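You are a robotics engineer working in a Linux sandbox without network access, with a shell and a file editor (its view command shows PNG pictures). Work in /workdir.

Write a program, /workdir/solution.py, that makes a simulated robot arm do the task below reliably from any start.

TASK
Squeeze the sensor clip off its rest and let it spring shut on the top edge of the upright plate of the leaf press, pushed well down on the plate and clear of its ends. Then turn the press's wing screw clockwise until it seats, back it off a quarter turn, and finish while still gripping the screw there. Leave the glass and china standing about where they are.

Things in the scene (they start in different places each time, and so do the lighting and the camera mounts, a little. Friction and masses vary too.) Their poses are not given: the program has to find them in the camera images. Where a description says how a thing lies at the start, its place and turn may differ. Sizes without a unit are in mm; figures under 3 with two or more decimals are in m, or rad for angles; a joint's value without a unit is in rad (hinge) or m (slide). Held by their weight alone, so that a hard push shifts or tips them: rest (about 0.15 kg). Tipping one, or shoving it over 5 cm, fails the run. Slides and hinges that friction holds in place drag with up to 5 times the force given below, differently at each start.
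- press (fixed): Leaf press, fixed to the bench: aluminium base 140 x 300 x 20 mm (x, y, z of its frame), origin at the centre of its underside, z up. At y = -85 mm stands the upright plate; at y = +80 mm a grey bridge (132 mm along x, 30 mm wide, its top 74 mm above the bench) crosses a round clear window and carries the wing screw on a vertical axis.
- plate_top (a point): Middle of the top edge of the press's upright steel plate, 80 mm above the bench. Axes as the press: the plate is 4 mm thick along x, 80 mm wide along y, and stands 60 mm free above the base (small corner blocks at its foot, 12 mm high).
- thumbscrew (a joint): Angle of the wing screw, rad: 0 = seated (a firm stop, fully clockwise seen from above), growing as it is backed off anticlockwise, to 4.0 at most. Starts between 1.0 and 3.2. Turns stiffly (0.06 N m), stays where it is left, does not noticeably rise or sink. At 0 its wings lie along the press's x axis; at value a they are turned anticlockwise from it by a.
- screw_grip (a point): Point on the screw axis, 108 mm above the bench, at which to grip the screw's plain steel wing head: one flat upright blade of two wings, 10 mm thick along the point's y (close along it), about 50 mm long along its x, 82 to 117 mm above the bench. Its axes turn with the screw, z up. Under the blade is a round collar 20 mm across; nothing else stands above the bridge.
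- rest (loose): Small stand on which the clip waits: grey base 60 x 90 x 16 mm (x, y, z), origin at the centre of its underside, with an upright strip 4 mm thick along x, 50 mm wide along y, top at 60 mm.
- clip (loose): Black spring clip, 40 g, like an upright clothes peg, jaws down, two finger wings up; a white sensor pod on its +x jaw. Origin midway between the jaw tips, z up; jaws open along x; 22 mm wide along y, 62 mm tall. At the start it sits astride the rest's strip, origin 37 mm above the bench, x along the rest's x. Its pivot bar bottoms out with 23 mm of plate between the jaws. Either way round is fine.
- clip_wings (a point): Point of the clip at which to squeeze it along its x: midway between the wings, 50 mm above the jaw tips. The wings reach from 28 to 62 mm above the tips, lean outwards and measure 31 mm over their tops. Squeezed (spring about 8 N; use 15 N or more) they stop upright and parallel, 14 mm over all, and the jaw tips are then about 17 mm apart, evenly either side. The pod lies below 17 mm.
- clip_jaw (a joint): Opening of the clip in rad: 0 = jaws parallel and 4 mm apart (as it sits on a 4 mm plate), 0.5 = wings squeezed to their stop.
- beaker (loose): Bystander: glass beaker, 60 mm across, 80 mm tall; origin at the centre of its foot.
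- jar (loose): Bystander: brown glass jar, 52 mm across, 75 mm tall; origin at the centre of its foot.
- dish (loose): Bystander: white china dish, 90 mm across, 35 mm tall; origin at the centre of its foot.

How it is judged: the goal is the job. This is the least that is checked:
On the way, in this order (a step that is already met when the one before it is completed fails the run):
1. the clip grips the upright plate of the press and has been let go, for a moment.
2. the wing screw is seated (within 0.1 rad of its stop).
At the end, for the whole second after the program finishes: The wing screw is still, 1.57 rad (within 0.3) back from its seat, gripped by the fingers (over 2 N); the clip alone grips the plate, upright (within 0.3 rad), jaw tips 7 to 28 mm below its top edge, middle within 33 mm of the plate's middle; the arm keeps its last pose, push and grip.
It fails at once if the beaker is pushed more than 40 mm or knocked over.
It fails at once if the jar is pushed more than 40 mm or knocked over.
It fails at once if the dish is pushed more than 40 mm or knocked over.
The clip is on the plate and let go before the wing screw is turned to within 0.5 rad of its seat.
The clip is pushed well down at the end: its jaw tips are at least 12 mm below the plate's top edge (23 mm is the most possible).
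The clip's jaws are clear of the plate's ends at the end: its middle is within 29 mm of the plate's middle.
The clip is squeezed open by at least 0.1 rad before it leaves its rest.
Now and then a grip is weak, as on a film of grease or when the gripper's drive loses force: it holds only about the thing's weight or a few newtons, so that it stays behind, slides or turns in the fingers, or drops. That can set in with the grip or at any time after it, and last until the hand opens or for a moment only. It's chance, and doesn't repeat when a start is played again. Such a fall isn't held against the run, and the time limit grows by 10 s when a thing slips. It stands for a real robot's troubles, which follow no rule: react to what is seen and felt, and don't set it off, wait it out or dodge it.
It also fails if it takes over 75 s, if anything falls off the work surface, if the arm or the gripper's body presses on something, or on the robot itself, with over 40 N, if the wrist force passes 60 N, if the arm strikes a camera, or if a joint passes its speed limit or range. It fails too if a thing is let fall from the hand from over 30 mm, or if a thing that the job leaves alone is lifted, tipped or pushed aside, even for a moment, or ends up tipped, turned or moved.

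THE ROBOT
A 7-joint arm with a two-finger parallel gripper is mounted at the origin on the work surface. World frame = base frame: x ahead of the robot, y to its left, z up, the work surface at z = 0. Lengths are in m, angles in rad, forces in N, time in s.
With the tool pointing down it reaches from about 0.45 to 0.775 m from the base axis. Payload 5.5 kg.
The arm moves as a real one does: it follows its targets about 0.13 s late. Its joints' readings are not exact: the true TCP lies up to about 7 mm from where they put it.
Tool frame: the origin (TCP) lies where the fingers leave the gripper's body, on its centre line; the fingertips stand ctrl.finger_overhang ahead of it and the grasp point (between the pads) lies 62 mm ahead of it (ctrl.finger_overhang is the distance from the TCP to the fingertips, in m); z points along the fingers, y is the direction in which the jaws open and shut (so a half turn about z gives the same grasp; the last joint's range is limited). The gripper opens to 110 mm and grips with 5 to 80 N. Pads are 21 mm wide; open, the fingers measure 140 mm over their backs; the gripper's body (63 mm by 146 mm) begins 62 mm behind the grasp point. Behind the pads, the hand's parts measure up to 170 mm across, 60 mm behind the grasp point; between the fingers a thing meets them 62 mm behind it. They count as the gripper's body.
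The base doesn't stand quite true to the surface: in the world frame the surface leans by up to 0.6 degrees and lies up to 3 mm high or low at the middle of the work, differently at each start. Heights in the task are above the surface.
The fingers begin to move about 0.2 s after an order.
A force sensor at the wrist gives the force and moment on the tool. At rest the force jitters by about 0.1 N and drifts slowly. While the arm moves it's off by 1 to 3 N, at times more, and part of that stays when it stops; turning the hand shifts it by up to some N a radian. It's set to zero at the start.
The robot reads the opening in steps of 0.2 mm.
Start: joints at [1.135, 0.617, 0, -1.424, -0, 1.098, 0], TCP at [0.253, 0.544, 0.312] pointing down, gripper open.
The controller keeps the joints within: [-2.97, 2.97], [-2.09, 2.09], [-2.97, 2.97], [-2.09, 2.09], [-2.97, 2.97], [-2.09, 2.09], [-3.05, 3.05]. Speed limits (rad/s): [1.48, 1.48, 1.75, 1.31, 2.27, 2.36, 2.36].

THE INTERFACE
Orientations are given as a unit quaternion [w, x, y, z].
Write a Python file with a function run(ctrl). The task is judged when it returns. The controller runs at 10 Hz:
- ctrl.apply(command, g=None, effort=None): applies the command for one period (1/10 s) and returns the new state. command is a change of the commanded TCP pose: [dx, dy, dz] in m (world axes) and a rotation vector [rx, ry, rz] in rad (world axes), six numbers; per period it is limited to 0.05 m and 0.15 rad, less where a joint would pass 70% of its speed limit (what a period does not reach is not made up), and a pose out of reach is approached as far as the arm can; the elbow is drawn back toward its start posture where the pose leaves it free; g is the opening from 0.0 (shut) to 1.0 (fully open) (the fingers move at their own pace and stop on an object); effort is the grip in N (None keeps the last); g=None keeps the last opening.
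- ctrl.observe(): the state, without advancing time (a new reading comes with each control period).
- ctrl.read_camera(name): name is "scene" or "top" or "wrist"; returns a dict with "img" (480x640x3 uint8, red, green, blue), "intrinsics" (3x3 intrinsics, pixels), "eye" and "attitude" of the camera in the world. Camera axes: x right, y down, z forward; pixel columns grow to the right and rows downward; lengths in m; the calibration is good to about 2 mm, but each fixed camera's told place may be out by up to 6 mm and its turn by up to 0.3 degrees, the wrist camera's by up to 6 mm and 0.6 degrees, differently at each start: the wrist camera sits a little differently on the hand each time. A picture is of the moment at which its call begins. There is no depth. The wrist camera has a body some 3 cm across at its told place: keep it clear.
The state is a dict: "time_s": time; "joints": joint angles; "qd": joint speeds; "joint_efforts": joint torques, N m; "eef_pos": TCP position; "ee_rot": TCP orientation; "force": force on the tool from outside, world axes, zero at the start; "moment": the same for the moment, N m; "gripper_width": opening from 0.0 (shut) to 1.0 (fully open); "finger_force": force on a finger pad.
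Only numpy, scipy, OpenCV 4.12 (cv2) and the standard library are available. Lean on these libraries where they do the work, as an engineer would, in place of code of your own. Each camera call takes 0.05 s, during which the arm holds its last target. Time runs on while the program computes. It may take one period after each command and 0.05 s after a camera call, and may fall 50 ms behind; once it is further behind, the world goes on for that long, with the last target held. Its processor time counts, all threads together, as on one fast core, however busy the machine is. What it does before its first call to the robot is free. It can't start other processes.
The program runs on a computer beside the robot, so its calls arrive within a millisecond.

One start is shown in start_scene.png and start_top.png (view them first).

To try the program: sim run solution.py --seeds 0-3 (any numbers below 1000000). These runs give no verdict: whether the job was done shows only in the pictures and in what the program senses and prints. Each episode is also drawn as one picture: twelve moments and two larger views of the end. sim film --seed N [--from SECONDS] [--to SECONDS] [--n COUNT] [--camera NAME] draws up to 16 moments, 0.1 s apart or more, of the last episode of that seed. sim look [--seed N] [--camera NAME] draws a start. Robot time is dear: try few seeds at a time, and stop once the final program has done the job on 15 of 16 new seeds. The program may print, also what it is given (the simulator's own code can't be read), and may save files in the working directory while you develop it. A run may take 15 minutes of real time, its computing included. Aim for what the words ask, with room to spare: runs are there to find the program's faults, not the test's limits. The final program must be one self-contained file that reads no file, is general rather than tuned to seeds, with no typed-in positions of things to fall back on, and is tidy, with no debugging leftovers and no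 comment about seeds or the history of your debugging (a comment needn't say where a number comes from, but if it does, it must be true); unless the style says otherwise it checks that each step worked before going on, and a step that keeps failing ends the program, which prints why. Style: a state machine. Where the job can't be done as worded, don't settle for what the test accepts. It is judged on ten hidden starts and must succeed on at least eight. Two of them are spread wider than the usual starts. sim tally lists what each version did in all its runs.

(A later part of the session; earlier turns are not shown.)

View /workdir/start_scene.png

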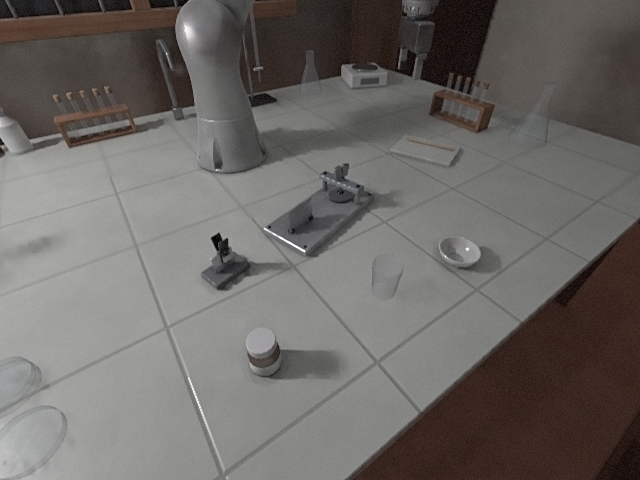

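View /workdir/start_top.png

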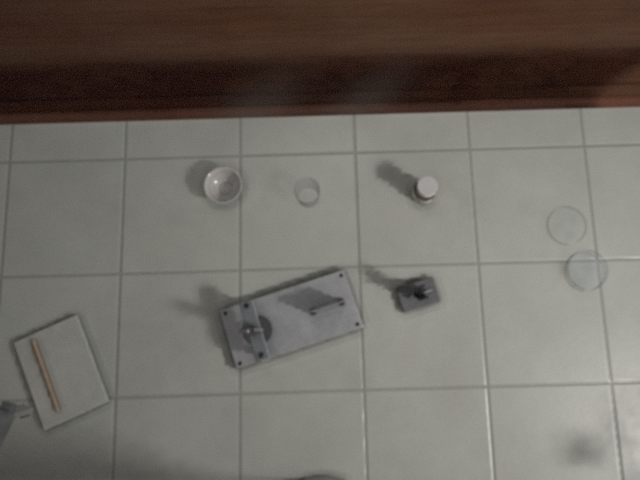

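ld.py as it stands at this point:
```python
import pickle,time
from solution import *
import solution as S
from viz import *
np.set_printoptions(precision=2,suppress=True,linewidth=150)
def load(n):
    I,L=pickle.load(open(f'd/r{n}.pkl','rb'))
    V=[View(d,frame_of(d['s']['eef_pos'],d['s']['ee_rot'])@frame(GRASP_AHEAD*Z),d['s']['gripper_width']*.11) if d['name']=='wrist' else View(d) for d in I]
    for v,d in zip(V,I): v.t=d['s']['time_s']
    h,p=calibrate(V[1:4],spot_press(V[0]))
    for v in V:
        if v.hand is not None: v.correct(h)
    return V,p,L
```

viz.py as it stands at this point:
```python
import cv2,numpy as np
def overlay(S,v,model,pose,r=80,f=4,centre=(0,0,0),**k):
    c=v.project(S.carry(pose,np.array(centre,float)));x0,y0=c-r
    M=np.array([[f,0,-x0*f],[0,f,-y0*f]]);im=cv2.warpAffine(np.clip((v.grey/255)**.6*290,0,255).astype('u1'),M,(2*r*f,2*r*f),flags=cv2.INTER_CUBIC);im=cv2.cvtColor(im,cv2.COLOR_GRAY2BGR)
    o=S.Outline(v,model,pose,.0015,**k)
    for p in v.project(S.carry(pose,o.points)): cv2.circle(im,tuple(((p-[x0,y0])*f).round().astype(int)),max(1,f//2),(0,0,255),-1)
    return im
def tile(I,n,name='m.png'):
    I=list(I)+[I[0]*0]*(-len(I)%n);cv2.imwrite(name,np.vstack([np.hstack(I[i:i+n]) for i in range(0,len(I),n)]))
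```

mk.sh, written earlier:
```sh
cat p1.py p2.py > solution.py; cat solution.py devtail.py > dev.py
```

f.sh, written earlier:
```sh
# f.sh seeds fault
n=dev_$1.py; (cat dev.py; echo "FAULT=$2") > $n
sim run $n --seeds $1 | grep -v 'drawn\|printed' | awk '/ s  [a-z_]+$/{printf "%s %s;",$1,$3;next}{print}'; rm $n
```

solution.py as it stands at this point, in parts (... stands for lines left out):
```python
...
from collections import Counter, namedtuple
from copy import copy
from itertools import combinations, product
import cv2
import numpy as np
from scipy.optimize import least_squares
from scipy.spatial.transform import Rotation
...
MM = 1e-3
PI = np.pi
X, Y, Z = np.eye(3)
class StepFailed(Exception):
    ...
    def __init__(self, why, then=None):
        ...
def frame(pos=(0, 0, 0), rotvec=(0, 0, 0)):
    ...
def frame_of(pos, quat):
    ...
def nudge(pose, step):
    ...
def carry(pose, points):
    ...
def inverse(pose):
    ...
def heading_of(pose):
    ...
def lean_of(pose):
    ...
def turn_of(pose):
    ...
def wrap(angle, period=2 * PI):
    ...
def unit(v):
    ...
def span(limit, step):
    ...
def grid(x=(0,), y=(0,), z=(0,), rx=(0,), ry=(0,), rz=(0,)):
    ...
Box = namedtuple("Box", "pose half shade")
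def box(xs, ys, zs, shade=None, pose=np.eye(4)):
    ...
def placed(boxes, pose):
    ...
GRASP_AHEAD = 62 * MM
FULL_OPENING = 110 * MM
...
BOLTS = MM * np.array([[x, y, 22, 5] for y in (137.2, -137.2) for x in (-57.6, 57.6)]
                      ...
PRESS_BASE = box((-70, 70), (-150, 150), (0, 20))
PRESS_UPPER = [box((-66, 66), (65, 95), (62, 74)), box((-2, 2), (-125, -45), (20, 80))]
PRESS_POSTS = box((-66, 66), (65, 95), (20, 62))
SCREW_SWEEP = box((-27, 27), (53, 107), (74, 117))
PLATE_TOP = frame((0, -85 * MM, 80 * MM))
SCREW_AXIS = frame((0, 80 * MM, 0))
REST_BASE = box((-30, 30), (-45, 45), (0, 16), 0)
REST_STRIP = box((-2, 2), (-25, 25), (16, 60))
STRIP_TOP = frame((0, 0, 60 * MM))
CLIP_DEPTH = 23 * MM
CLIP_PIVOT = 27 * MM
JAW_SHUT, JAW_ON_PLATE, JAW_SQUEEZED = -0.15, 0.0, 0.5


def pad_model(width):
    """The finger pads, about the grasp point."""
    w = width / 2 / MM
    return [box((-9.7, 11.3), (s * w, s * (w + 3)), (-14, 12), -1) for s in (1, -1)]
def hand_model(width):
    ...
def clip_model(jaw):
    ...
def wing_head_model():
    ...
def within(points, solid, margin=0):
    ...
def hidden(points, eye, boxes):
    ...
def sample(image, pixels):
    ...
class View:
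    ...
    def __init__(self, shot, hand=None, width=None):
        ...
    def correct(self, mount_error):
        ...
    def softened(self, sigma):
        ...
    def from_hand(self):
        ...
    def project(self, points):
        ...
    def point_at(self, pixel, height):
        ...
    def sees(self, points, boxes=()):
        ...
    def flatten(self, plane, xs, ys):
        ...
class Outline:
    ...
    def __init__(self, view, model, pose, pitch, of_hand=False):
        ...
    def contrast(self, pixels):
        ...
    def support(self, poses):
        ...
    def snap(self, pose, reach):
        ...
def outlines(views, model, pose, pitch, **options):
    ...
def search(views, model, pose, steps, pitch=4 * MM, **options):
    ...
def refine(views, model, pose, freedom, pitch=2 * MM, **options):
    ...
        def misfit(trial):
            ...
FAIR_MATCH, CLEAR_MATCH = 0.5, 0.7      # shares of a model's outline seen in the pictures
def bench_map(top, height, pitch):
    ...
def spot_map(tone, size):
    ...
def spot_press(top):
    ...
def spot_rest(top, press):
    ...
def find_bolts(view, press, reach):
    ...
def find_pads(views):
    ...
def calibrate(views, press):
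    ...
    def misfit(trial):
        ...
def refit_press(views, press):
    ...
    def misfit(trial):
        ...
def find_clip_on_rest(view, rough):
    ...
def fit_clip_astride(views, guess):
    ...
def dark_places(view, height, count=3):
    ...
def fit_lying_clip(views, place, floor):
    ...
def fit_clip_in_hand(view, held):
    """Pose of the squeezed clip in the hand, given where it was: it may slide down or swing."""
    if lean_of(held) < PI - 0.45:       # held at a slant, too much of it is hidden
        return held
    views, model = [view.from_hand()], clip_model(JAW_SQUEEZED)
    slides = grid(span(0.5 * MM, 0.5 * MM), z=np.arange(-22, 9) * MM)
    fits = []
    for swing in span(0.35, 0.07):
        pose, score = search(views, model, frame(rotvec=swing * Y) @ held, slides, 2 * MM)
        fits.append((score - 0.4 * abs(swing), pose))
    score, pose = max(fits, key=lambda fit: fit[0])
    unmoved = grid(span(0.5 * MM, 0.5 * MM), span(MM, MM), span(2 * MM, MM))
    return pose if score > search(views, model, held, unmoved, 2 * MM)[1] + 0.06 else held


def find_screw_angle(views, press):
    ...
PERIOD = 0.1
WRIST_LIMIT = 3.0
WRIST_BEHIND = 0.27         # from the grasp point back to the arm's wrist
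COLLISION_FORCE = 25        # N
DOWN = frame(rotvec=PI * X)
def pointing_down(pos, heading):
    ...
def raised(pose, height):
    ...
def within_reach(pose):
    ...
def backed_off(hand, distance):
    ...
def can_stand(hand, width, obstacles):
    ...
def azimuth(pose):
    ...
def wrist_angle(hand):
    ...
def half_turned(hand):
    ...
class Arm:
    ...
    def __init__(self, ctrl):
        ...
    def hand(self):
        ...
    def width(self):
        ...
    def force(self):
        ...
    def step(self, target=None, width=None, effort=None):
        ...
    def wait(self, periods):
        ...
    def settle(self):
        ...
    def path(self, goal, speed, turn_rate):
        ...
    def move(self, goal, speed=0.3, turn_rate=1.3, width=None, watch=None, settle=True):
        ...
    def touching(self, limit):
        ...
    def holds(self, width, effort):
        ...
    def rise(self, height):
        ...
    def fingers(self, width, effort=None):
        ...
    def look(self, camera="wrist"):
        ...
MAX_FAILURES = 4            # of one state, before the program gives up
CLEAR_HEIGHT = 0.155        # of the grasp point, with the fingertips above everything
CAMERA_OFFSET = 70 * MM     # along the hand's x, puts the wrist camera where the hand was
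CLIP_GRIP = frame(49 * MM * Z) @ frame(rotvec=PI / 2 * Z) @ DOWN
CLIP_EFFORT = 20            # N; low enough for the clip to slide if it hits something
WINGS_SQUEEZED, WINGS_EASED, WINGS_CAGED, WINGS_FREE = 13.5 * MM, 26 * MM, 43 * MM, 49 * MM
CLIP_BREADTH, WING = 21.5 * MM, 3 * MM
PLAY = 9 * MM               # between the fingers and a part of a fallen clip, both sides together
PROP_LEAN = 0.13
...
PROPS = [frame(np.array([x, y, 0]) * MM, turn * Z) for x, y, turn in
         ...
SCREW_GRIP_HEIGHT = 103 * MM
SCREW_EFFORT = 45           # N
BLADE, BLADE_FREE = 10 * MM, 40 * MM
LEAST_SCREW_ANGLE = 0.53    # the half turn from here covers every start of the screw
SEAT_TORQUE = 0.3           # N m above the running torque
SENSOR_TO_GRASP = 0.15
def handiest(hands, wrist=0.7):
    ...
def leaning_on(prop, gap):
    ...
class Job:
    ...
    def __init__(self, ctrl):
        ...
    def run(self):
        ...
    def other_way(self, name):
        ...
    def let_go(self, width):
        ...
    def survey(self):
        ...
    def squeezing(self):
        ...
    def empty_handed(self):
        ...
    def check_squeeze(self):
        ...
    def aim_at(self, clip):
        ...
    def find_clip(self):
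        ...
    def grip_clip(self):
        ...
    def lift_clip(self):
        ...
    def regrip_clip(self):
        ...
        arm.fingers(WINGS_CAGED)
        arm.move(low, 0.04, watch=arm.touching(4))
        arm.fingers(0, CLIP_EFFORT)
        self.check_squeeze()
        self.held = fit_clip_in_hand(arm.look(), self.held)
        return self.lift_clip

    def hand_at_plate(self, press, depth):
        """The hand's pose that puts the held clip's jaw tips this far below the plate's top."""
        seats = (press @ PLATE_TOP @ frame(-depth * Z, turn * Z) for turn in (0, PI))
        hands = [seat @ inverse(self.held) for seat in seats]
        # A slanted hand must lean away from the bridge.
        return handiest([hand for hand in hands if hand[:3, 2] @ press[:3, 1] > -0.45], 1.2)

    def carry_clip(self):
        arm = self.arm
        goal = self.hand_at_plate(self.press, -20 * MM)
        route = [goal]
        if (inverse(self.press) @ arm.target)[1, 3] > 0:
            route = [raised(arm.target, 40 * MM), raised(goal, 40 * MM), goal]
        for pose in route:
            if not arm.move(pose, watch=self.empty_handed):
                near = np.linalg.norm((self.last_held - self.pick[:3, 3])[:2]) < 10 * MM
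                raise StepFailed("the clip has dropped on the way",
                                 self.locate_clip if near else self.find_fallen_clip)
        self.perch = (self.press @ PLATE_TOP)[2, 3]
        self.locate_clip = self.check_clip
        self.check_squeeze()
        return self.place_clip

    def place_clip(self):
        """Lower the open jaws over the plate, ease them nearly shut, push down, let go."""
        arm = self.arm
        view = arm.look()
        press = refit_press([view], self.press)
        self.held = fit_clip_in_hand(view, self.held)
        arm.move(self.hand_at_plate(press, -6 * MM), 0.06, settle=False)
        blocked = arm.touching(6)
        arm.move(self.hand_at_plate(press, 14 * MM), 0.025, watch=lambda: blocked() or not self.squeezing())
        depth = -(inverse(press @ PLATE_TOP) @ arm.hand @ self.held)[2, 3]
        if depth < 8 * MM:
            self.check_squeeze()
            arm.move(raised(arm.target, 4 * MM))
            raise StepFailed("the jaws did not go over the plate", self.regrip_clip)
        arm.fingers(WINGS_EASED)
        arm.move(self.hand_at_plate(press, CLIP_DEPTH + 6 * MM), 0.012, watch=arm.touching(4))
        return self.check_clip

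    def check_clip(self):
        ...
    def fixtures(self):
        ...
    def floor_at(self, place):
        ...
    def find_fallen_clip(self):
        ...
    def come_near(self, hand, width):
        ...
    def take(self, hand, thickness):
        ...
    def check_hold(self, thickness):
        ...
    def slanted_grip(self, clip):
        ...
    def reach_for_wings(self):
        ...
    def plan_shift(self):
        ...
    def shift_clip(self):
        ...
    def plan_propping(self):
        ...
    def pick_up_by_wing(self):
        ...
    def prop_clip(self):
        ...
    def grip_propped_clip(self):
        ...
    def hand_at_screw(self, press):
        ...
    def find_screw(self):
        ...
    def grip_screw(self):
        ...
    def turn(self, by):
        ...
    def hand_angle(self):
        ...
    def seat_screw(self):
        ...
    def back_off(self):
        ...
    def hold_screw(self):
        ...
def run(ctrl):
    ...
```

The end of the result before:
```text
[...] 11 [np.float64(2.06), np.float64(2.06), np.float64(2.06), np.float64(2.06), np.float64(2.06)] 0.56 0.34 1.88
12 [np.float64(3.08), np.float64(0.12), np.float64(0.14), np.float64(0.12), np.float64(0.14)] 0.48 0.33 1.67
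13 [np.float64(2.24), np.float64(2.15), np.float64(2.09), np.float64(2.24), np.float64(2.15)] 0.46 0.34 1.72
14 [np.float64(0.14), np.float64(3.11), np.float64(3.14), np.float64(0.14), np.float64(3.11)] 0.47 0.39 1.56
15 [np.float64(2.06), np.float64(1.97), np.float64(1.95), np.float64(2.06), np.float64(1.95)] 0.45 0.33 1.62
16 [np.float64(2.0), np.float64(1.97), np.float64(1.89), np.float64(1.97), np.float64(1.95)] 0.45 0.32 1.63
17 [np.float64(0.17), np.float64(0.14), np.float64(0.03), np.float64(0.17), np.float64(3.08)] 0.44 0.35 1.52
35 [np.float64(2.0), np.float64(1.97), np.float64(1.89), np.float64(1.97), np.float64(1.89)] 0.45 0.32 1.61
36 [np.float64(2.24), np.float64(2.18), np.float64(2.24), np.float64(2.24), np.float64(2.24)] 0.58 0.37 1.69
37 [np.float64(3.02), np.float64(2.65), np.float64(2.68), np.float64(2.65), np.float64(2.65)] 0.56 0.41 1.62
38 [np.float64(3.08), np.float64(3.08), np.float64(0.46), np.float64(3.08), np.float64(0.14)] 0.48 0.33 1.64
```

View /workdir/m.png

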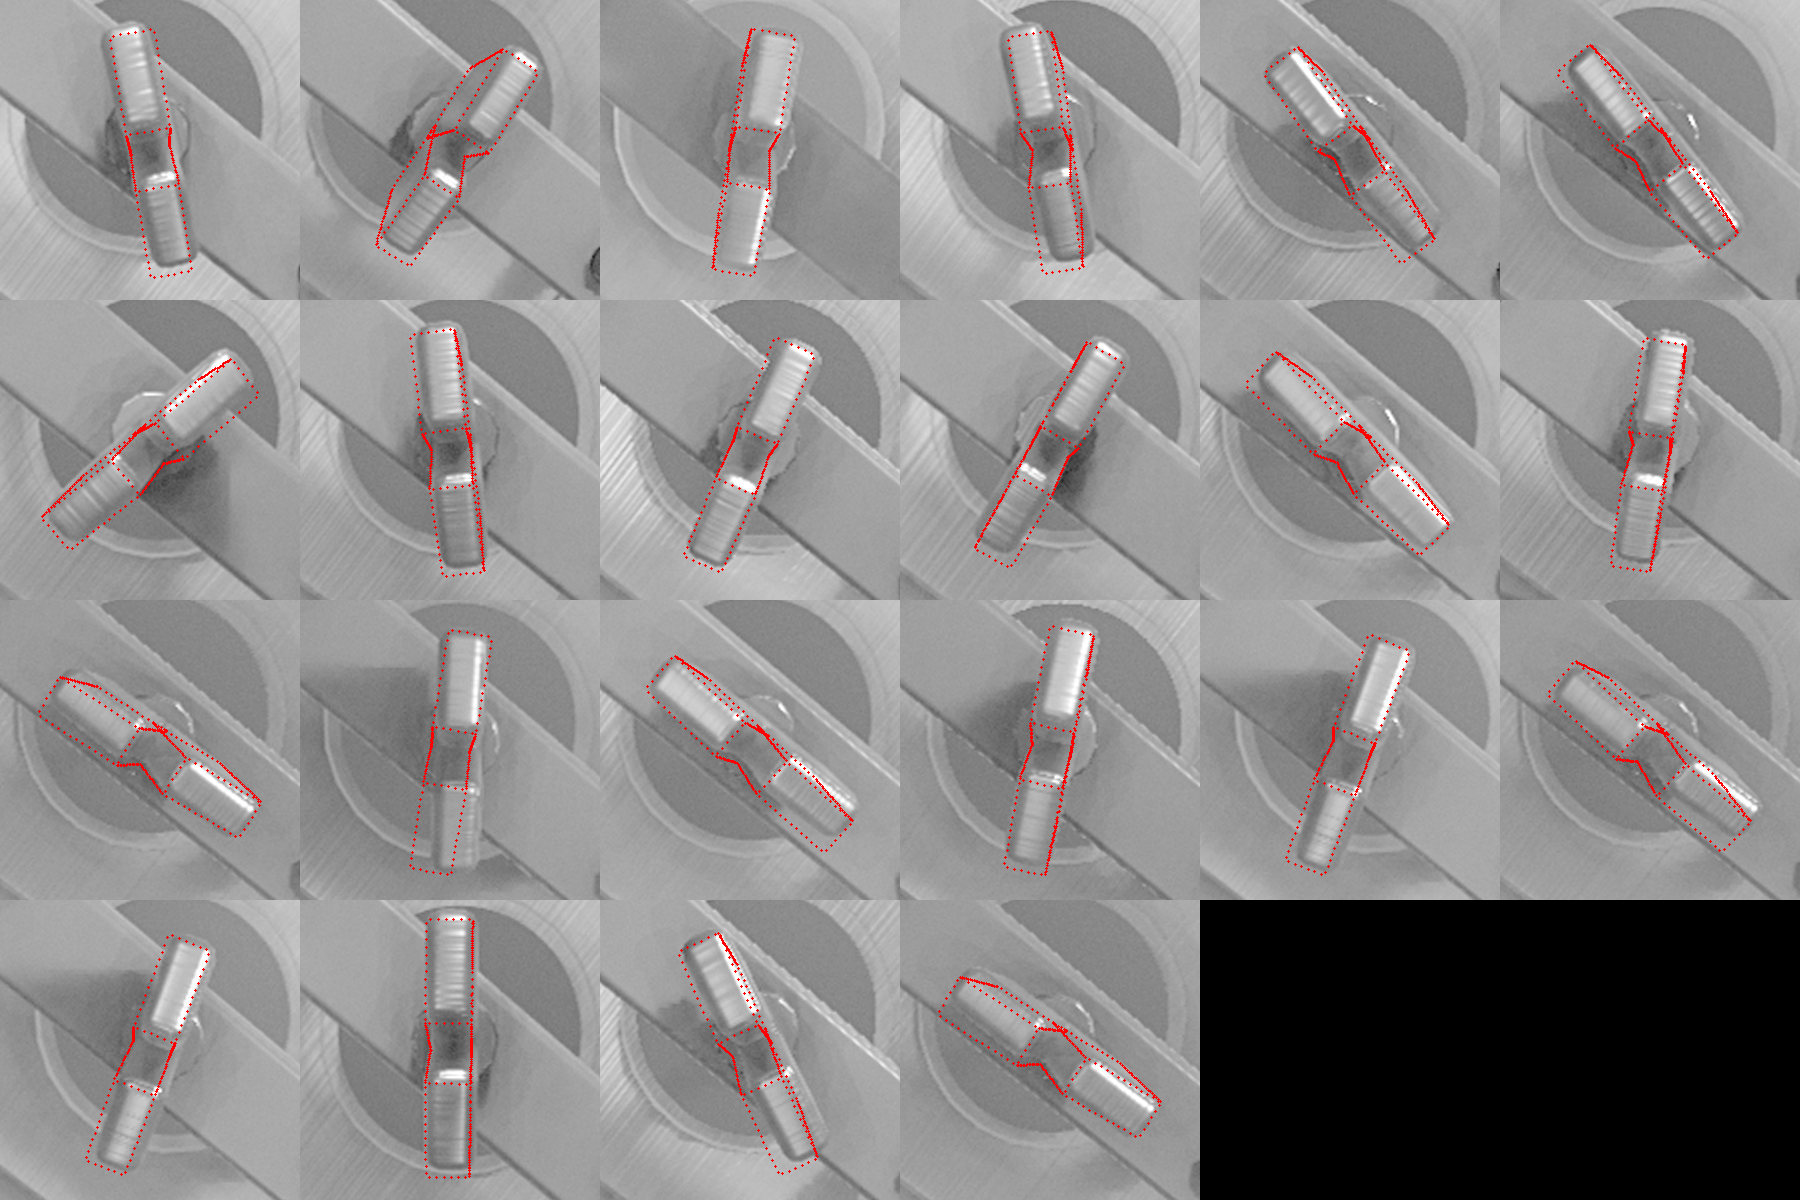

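```bash
cd /workdir; cat >> dev.py <<'E'
_h=Job.hand_at_screw
def _bad(self,press):
    h=_h(self,press)
    return h if self.failures['seat_screw'] else handiest([h,half_turned(h)],1.6)
Job.hand_at_screw=_bad
E
sh f.sh 9 "[]"; sh mk.sh; sh f.sh 19 "[('carry_clip',4,'drop')]"
```

```text
seed 9: ran (38.72 s, 1.47 s of it while the program computed)
  peaks (forces smoothed over 0.04 s; joint_speed as a share of its limit): {'wrist_N': 10.64, 'joint_speed': 0.65}
0.0 survey;3.8 find_clip;7.8 grip_clip;9.5 lift_clip;11.0 carry_clip;12.4 place_clip;15.9 check_clip;             clip 21 mm deep, +0 mm along, leaning 0.00 rad
18.6 find_screw;20.7 grip_screw;22.6 seat_screw;             seat_screw failed: the last joint has no more room
26.5 find_screw;31.8 grip_screw;33.7 seat_screw;             seat felt at -0.01 rad, 1.04 N m
34.7 back_off;36.7 hold_screw;    Done: the clip is on the plate and the screw is a quarter turn off its seat.
    log 39
1 run
seed 19: ran (32.64 s, 2.24 s of it while the program computed)
  peaks (forces smoothed over 0.04 s; joint_speed as a share of its limit): {'wrist_N': 10.26, 'joint_speed': 0.64}
0.0 survey;3.6 find_clip;8.0 grip_clip;9.7 lift_clip;11.2 carry_clip;       INJECT ('carry_clip', 4, 'drop')
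             carry_clip failed: the clip has dropped on the way
12.4 find_fallen_clip;17.1 reach_for_wings;20.9 grip_clip;22.5 lift_clip;24.4 carry_clip;             carry_clip failed: the arm does not reach its goal
28.3 carry_clip;             carry_clip failed: the arm does not reach its goal
29.8 carry_clip;    Giving up, carry_clip keeps failing: the arm does not reach its goal
    log 40
1 run
```

```bash
cd /workdir; cat > t16.py <<'E'
from ld import *
V,p,L=load(40);print(p[:3,3],heading_of(p))
for s in L[::4]:
  if s['time_s']>22: h=frame_of(s['eef_pos'],s['ee_rot'])@frame(.062*Z);print(round(s['time_s'],1),round(s['gripper_width']*110),(inverse(p)@h)[:3,3]*1e3,(inverse(p)@h)[:3,2],round(np.hypot(*carry(h,-.27*Z)[:2]),2),round(wrist_angle(h),2),np.array(s['joints']))
E
python3 t16.py
```

```text
[ 0.44  0.16 -0.  ] -0.31459479290434483
22.4 13 [ 116.78 -173.02   18.81] [ 0.06 -0.71 -0.7 ] 0.56 -1.41 [ 0.44  1.1  -0.23 -1.56 -0.57  1.01 -0.61]
22.8 13 [ 116.8  -173.02   23.23] [ 0.06 -0.71 -0.7 ] 0.56 -1.41 [ 0.45  1.09 -0.25 -1.56 -0.55  1.01 -0.62]
23.2 13 [ 116.86 -173.     28.75] [ 0.06 -0.71 -0.7 ] 0.56 -1.41 [ 0.46  1.08 -0.26 -1.57 -0.54  1.01 -0.64]
23.6 13 [ 117.04 -173.     50.12] [ 0.06 -0.71 -0.7 ] 0.56 -1.41 [ 0.47  1.04 -0.27 -1.58 -0.53  1.03 -0.66]
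24.0 13 [ 117.47 -172.97   96.56] [ 0.07 -0.71 -0.7 ] 0.56 -1.41 [ 0.48  0.95 -0.29 -1.61 -0.52  1.08 -0.71]
24.4 13 [ 117.83 -172.98  139.4 ] [ 0.07 -0.71 -0.7 ] 0.56 -1.41 [ 0.49  0.87 -0.3  -1.62 -0.52  1.13 -0.75]
24.8 13 [ 108.32 -166.78  145.37] [ 0.05 -0.62 -0.78] 0.55 -1.39 [ 0.45  0.78 -0.27 -1.68 -0.47  1.06 -0.8 ]
25.2 13 [  87.88 -152.99  145.36] [ 0.03 -0.38 -0.92] 0.51 -1.33 [ 0.32  0.64 -0.18 -1.79 -0.33  0.89 -0.92]
25.6 13 [  67.21 -138.92  145.34] [ 0.01 -0.11 -0.99] 0.47 -1.28 [ 0.13  0.54 -0.05 -1.91 -0.13  0.73 -1.12]
26.0 13 [  46.59 -124.88  145.32] [-0.    0.16 -0.99] 0.43 -1.22 [-0.15  0.49  0.15 -2.02  0.15  0.6  -1.43]
26.4 13 [  32.34 -110.1   145.55] [-0.01  0.42 -0.91] 0.41 -1.17 [-0.49  0.53  0.41 -2.09  0.46  0.53 -1.82]
26.8 13 [ 33.97 -94.33 145.81] [-0.03  0.65 -0.76] 0.41 -1.13 [-0.78  0.69  0.63 -2.09  0.66  0.55 -2.13]
27.2 13 [ 33.69 -89.76 146.29] [-0.03  0.72 -0.7 ] 0.41 -1.12 [-0.85  0.76  0.68 -2.09  0.71  0.56 -2.22]
27.6 13 [ 33.58 -91.7  144.23] [-0.03  0.72 -0.7 ] 0.41 -1.13 [-0.86  0.76  0.68 -2.09  0.71  0.56 -2.23]
28.0 13 [ 33.53 -92.44 143.46] [-0.03  0.72 -0.7 ] 0.41 -1.13 [-0.86  0.77  0.67 -2.09  0.71  0.56 -2.24]
28.4 13 [ 33.54 -92.63 143.31] [-0.03  0.72 -0.7 ] 0.41 -1.13 [-0.86  0.77  0.67 -2.09  0.71  0.56 -2.24]
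28.8 13 [ 33.52 -92.58 143.33] [-0.03  0.72 -0.7 ] 0.41 -1.13 [-0.86  0.77  0.67 -2.09  0.71  0.56 -2.24]
29.2 13 [ 33.52 -92.56 143.34] [-0.03  0.72 -0.7 ] 0.41 -1.13 [-0.86  0.77  0.67 -2.09  0.71  0.56 -2.24]
29.6 13 [ 33.52 -92.56 143.35] [-0.03  0.72 -0.7 ] 0.41 -1.13 [-0.86  0.77  0.67 -2.09  0.71  0.56 -2.24]
30.0 13 [ 33.52 -92.56 143.35] [-0.03  0.72 -0.7 ] 0.41 -1.13 [-0.86  0.76  0.67 -2.09  0.72  0.56 -2.24]
30.4 13 [ 33.52 -92.56 143.35] [-0.03  0.72 -0.7 ] 0.41 -1.13 [-0.85  0.76  0.67 -2.09  0.72  0.56 -2.24]
30.8 13 [ 33.52 -92.56 143.35] [-0.03  0.72 -0.7 ] 0.41 -1.13 [-0.85  0.76  0.67 -2.09  0.72  0.56 -2.24]
31.2 13 [ 33.52 -92.56 143.35] [-0.03  0.72 -0.7 ] 0.41 -1.13 [-0.85  0.76  0.67 -2.09  0.72  0.56 -2.24]
```

```bash
cd /workdir; python3 - <<'E'
s=open('p2.py').read()
a=s.index("    def hand_at_plate(");b=s.index("    def carry_clip(")
s=s[:a]+'''    def hand_at_plate(self, press, depth):
        """The hand's pose that puts the held clip's jaw tips this far below the plate's top."""
        plate = press @ PLATE_TOP
        hands = [plate @ frame(rotvec=turn * Z) @ inverse(self.held) for turn in (0, PI)]
        roomy = [hand for hand in hands if can_stand(hand, WINGS_FREE, self.fixtures()[3:])]
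        return frame(-depth * plate[:3, 2]) @ handiest(roomy or hands, 1.2)

'''+s[b:]
s=s.replace('''        arm.move(self.hand_at_plate(press, -6 * MM), 0.06, settle=False)
''','''        level = self.hand_at_plate(press)
        arm.move(raised(level, 6 * MM), 0.06, settle=False)
''')
s=s.replace("arm.move(self.hand_at_plate(press, 14 * MM), 0.025,","arm.move(raised(level, -14 * MM), 0.025,")
s=s.replace("arm.move(self.hand_at_plate(press, CLIP_DEPTH + 6 * MM),","arm.move(raised(level, -CLIP_DEPTH - 6 * MM),")
s=s.replace("goal = self.hand_at_plate(self.press, -20 * MM)","goal = raised(self.hand_at_plate(self.press), 20 * MM)")
s=s.replace("def hand_at_plate(self, press, depth):","def hand_at_plate(self, press):").replace("jaw tips this far below the plate's top","jaw tips level with the plate's top")
s=s.replace('''        plate = press @ PLATE_TOP
        hands = [plate @ frame(''','''        hands = [press @ PLATE_TOP @ frame(''').replace("return frame(-depth * plate[:3, 2]) @ handiest(roomy or hands, 1.2)","return handiest(roomy or hands, 1.2)")
s=s.replace('''        roomy = [hand for hand in hands if can_stand(hand, WINGS_FREE, self.fixtures()[3:])]
        return handiest(roomy or hands, 1.2)
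''','''        if lean_of(self.held) < STRAIGHT_HOLD:
            hands = [hand for hand in hands if can_stand(hand, WINGS_FREE, self.fixtures())] or hands
        return handiest(hands, 1.2)
''')
open('p2.py','w').write(s)
s=open('p1.py').read()
s=s.replace("if lean_of(held) < PI - 0.45:       # held","if lean_of(held) < STRAIGHT_HOLD:   # held")
s=s.replace("JAW_SHUT, JAW_ON_PLATE","STRAIGHT_HOLD = PI - 0.45   # least angle between clip and fingers that counts as in line\nJAW_SHUT, JAW_ON_PLATE",1)
open('p1.py','w').write(s)
E
sh mk.sh; sed -n '/def hand_at_plate/,/def check_clip/p' solution.py; sh f.sh 19 "[('carry_clip',4,'drop')]"
```

```text
    def hand_at_plate(self, press):
        """The hand's pose that puts the held clip's jaw tips level with the plate's top."""
        hands = [press @ PLATE_TOP @ frame(rotvec=turn * Z) @ inverse(self.held) for turn in (0, PI)]
        if lean_of(self.held) < STRAIGHT_HOLD:
            hands = [hand for hand in hands if can_stand(hand, WINGS_FREE, self.fixtures())] or hands
        return handiest(hands, 1.2)

    def carry_clip(self):
        arm = self.arm
        goal = raised(self.hand_at_plate(self.press), 20 * MM)
        route = [goal]
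        if (inverse(self.press) @ arm.target)[1, 3] > 0:
            route = [raised(arm.target, 40 * MM), raised(goal, 40 * MM), goal]
        for pose in route:
            if not arm.move(pose, watch=self.empty_handed):
                near = np.linalg.norm((self.last_held - self.pick[:3, 3])[:2]) < 10 * MM
                raise StepFailed("the clip has dropped on the way",
                                 self.locate_clip if near else self.find_fallen_clip)
        self.perch = (self.press @ PLATE_TOP)[2, 3]
        self.locate_clip = self.check_clip
        self.check_squeeze()
        return self.place_clip

    def place_clip(self):
        """Lower the open jaws over the plate, ease them nearly shut, push down, let go."""
        arm = self.arm
        view = arm.look()
        press = refit_press([view], self.press)
        self.held = fit_clip_in_hand(view, self.held)
        level = self.hand_at_plate(press)
        arm.move(raised(level, 6 * MM), 0.06, settle=False)
        blocked = arm.touching(6)
        arm.move(raised(level, -14 * MM), 0.025, watch=lambda: blocked() or not self.squeezing())
        depth = -(inverse(press @ PLATE_TOP) @ arm.hand @ self.held)[2, 3]
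        if depth < 8 * MM:
            self.check_squeeze()
            arm.move(raised(arm.target, 4 * MM))
            raise StepFailed("the jaws did not go over the plate", self.regrip_clip)
        arm.fingers(WINGS_EASED)
        arm.move(raised(level, -CLIP_DEPTH - 6 * MM), 0.012, watch=arm.touching(4))
        return self.check_clip

    def check_clip(self):
seed 19: ran (48.62 s, 2.92 s of it while the program computed)
  peaks (forces smoothed over 0.04 s; joint_speed as a share of its limit): {'wrist_N': 10.46, 'joint_speed': 0.7}
0.0 survey;4.0 find_clip;8.8 grip_clip;10.6 lift_clip;12.0 carry_clip;       INJECT ('carry_clip', 4, 'drop')
             carry_clip failed: the clip has dropped on the way
13.2 find_fallen_clip;17.8 reach_for_wings;21.6 grip_clip;23.2 lift_clip;25.1 carry_clip;29.0 place_clip;32.2 check_clip;             clip 21 mm deep, +2 mm along, leaning 0.01 rad
36.1 find_screw;39.6 grip_screw;41.5 seat_screw;             seat felt at -0.01 rad, 0.67 N m
44.6 back_off;46.6 hold_screw;    Done: the clip is on the plate and the screw is a quarter turn off its seat.
    log 41
1 run
```

```bash
cd /workdir; grep -n "print(" solution.py; md5sum solution.py; sim run solution.py --seeds 1000-1007 > o1.txt; grep -v 'drawn\|printed' o1.txt | grep -v ' s  [a-z_]*$'
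```

```text
781:            print(f"{self.arm.state['time_s']:5.1f} s  {name}")
787:                    print(f"Giving up, {name} keeps failing: {failure}")
789:                print(f"         {name} failed: {failure}")
791:        print("Done: the clip is on the plate and the screw is a quarter turn off its seat.")
970:        print(f"         clip {depth / MM:.0f} mm deep, {along / MM:+.0f} mm along, leaning {lean:.2f} rad")
1213:                print(f"         seat felt at {self.seat:+.2f} rad, {torque:.2f} N m")
604c68ee26d5ca7e71f9d8a95d572eb0  solution.py
seed 1000: ran (32.18 s, 1.03 s of it while the program computed)
  peaks (forces smoothed over 0.04 s; joint_speed as a share of its limit): {'wrist_N': 8.06, 'joint_speed': 0.62}
             clip 22 mm deep, +0 mm along, leaning 0.01 rad
             seat felt at -0.01 rad, 0.56 N m
    Done: the clip is on the plate and the screw is a quarter turn off its seat.
seed 1001: ran (29.76 s, 0.81 s of it while the program computed)
  peaks (forces smoothed over 0.04 s; joint_speed as a share of its limit): {'wrist_N': 9.8, 'joint_speed': 0.63}
             clip 22 mm deep, +0 mm along, leaning 0.01 rad
             seat felt at -0.01 rad, 1.03 N m
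    Done: the clip is on the plate and the screw is a quarter turn off its seat.
seed 1002: ran (31.93 s, 0.98 s of it while the program computed)
  peaks (forces smoothed over 0.04 s; joint_speed as a share of its limit): {'wrist_N': 8.42, 'joint_speed': 0.62}
             clip 21 mm deep, +1 mm along, leaning 0.00 rad
             seat felt at -0.00 rad, 0.78 N m
    Done: the clip is on the plate and the screw is a quarter turn off its seat.
seed 1003: ran (29.5 s, 1.05 s of it while the program computed)
  peaks (forces smoothed over 0.04 s; joint_speed as a share of its limit): {'wrist_N': 9.81, 'joint_speed': 0.63}
             clip 21 mm deep, +0 mm along, leaning 0.01 rad
             seat felt at -0.01 rad, 0.80 N m
    Done: the clip is on the plate and the screw is a quarter turn off its seat.
seed 1004: ran (30.6 s, 0.85 s of it while the program computed)
  peaks (forces smoothed over 0.04 s; joint_speed as a share of its limit): {'wrist_N': 8.38, 'joint_speed': 0.62}
             clip 22 mm deep, -0 mm along, leaning 0.00 rad
             seat felt at -0.01 rad, 0.68 N m
    Done: the clip is on the plate and the screw is a quarter turn off its seat.
seed 1005: ran (33.47 s, 0.82 s of it while the program computed)
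  peaks (forces smoothed over 0.04 s; joint_speed as a share of its limit): {'wrist_N': 16.12, 'joint_speed': 0.63}
             clip 22 mm deep, +0 mm along, leaning 0.00 rad
             seat felt at -0.01 rad, 0.57 N m
    Done: the clip is on the plate and the screw is a quarter turn off its seat.
seed 1006: ran (32.7 s, 0.85 s of it while the program computed)
  peaks (forces smoothed over 0.04 s; joint_speed as a share of its limit): {'wrist_N': 10.23, 'joint_speed': 0.62}
             clip 22 mm deep, -0 mm along, leaning 0.00 rad
             seat felt at -0.02 rad, 0.70 N m
    Done: the clip is on the plate and the screw is a quarter turn off its seat.
seed 1007: ran (31.78 s, 0.93 s of it while the program computed)
  peaks (forces smoothed over 0.04 s; joint_speed as a share of its limit): {'wrist_N': 12.33, 'joint_speed': 0.63}
             clip 22 mm deep, +0 mm along, leaning 0.00 rad
             seat felt at -0.00 rad, 0.45 N m
    Done: the clip is on the plate and the screw is a quarter turn off its seat.
8 run
```

```bash
cd /workdir; sim run solution.py --seeds 1008-1015 > o2.txt; grep -v 'drawn\|printed' o2.txt | grep -v ' s  [a-z_]*$'; python3 - <<'E'
import re,cv2,numpy as np
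from viz import tile
F=re.findall(r'picture: (\S+)',open('o1.txt').read()+open('o2.txt').read());print(F)
I=[]
for f in F:
    im=cv2.imread(f);I.append(np.hstack([cv2.resize(im[675:,:600],None,fx=.55,fy=.55,interpolation=cv2.INTER_AREA),cv2.resize(im[675:,600:],None,fx=.55,fy=.55,interpolation=cv2.INTER_AREA)]))
tile(I,3)
E
```

View /workdir/m.png

```text
seed 1008: ran (30.72 s, 0.68 s of it while the program computed)
  peaks (forces smoothed over 0.04 s; joint_speed as a share of its limit): {'wrist_N': 9.35, 'joint_speed': 0.6}
             clip 20 mm deep, +1 mm along, leaning 0.01 rad
             seat felt at -0.01 rad, 0.57 N m
    Done: the clip is on the plate and the screw is a quarter turn off its seat.
seed 1009: ran (32.42 s, 0.78 s of it while the program computed)
  peaks (forces smoothed over 0.04 s; joint_speed as a share of its limit): {'wrist_N': 10.23, 'joint_speed': 0.64}
             clip 22 mm deep, +0 mm along, leaning 0.01 rad
             seat felt at -0.01 rad, 0.78 N m
    Done: the clip is on the plate and the screw is a quarter turn off its seat.
seed 1010: ran (30.74 s, 0.79 s of it while the program computed)
  peaks (forces smoothed over 0.04 s; joint_speed as a share of its limit): {'wrist_N': 8.03, 'joint_speed': 0.62}
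             clip 22 mm deep, +0 mm along, leaning 0.01 rad
             seat felt at -0.00 rad, 0.61 N m
    Done: the clip is on the plate and the screw is a quarter turn off its seat.
seed 1011: ran (29.41 s, 0.96 s of it while the program computed)
  peaks (forces smoothed over 0.04 s; joint_speed as a share of its limit): {'wrist_N': 16.19, 'joint_speed': 0.64}
             clip 21 mm deep, +1 mm along, leaning 0.01 rad
             seat felt at -0.02 rad, 0.85 N m
    Done: the clip is on the plate and the screw is a quarter turn off its seat.
seed 1012: ran (31.98 s, 0.93 s of it while the program computed)
  peaks (forces smoothed over 0.04 s; joint_speed as a share of its limit): {'wrist_N': 10.95, 'joint_speed': 0.61}
             clip 22 mm deep, +1 mm along, leaning 0.02 rad
             seat felt at -0.01 rad, 0.39 N m
    Done: the clip is on the plate and the screw is a quarter turn off its seat.
seed 1013: ran (31.68 s, 0.73 s of it while the program computed)
  peaks (forces smoothed over 0.04 s; joint_speed as a share of its limit): {'wrist_N': 13.09, 'joint_speed': 0.63}
             clip 21 mm deep, +1 mm along, leaning 0.01 rad
             seat felt at -0.01 rad, 0.63 N m
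    Done: the clip is on the plate and the screw is a quarter turn off its seat.
seed 1014: ran (32.92 s, 0.87 s of it while the program computed)
  peaks (forces smoothed over 0.04 s; joint_speed as a share of its limit): {'wrist_N': 11.94, 'joint_speed': 0.64}
             clip 22 mm deep, +0 mm along, leaning 0.01 rad
             seat felt at -0.03 rad, 1.00 N m
    Done: the clip is on the plate and the screw is a quarter turn off its seat.
seed 1015: ran (33.21 s, 0.76 s of it while the program computed)
  peaks (forces smoothed over 0.04 s; joint_speed as a share of its limit): {'wrist_N': 8.8, 'joint_speed': 0.62}
             clip 22 mm deep, -1 mm along, leaning 0.01 rad
             seat felt at -0.02 rad, 1.08 N m
    Done: the clip is on the plate and the screw is a quarter turn off its seat.
8 run
['/workdir/pics/film_52_1000.png', '/workdir/pics/film_52_1001.png', '/workdir/pics/film_52_1002.png', '/workdir/pics/film_52_1003.png', '/workdir/pics/film_52_1004.png', '/workdir/pics/film_52_1005.png', '/workdir/pics/film_52_1006.png', '/workdir/pics/film_52_1007.png', '/workdir/pics/film_60_1008.png', '/workdir/pics/film_60_1009.png', '/workdir/pics/film_60_1010.png', '/workdir/pics/film_60_1011.png', '/workdir/pics/film_60_1012.png', '/workdir/pics/film_60_1013.png', '/workdir/pics/film_60_1014.png', '/workdir/pics/film_60_1015.png']
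```

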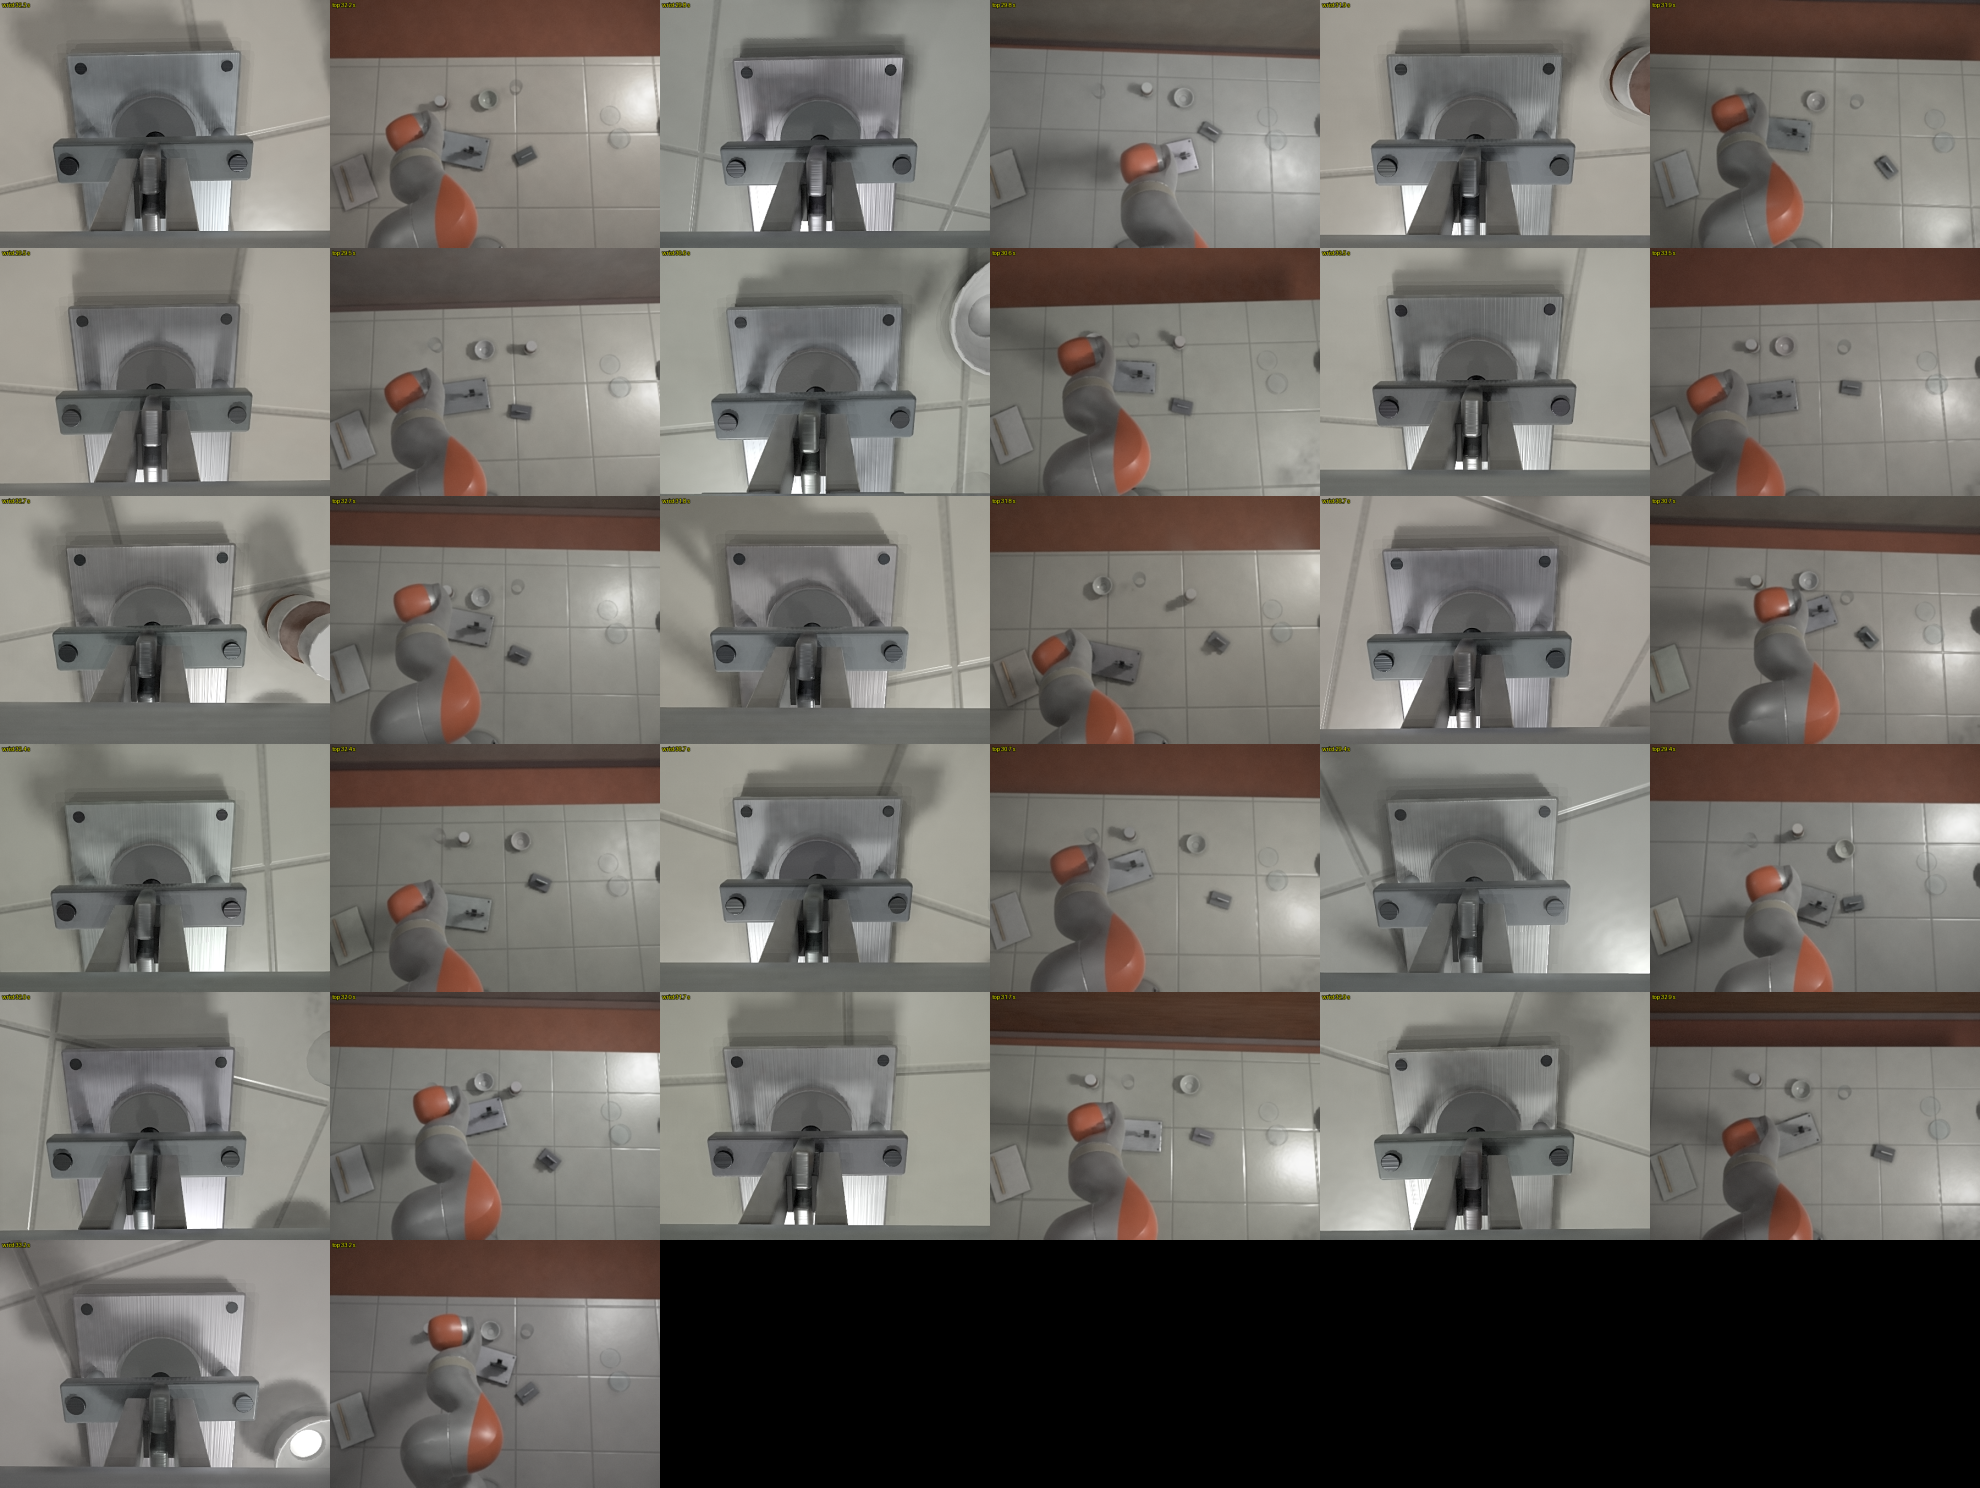

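```bash
cd /workdir; md5sum solution.py; sim tally | tail -40; grep -n -i "seed\|open(\|pickle\|debug" solution.py
```

```text
604c68ee26d5ca7e71f9d8a95d572eb0  solution.py
versions 1-15: 33 runs
version 16, dev_11.py: 1 runs, on seeds 11; peak wrist force 10 N, highest fall 78 mm, largest shift of a thing to be left alone 0 mm
version 17, dev_16.py: 1 runs, on seeds 16; peak wrist force 10 N, highest fall 69 mm, largest shift of a thing to be left alone 0 mm
version 18, dev_11.py: 1 runs, on seeds 11; peak wrist force 10 N, highest fall 68 mm, largest shift of a thing to be left alone 0 mm
version 19, dev_16.py: 1 runs, on seeds 16; peak wrist force 10 N, highest fall 60 mm, largest shift of a thing to be left alone 0 mm
version 20, dev_16.py: 1 runs, on seeds 16; peak wrist force 10 N, highest fall 70 mm, largest shift of a thing to be left alone 0 mm
version 21, dev_17.py: 1 runs, on seeds 17; peak wrist force 12 N, highest fall 0 mm, largest shift of a thing to be left alone 2 mm
version 22, dev_18.py: 1 runs, on seeds 18; peak wrist force 19 N, highest fall 12 mm, largest shift of a thing to be left alone 0 mm
version 23, dev_9.py: 1 runs, on seeds 9; peak wrist force 14 N, highest fall 0 mm, largest shift of a thing to be left alone 0 mm
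version 24, dev_9.py: 1 runs, on seeds 9; peak wrist force 11 N, highest fall 0 mm, largest shift of a thing to be left alone 0 mm
version 25, dev_19.py: 1 runs, on seeds 19; peak wrist force 10 N, highest fall 72 mm, largest shift of a thing to be left alone 0 mm
version 26, dev_19.py: 1 runs, on seeds 19; peak wrist force 10 N, highest fall 79 mm, largest shift of a thing to be left alone 0 mm
version 27, solution.py as it stands: 16 runs, on seeds 1000-1015; peak wrist force 16 N, highest fall 0 mm, largest shift of a thing to be left alone 0 mm
```

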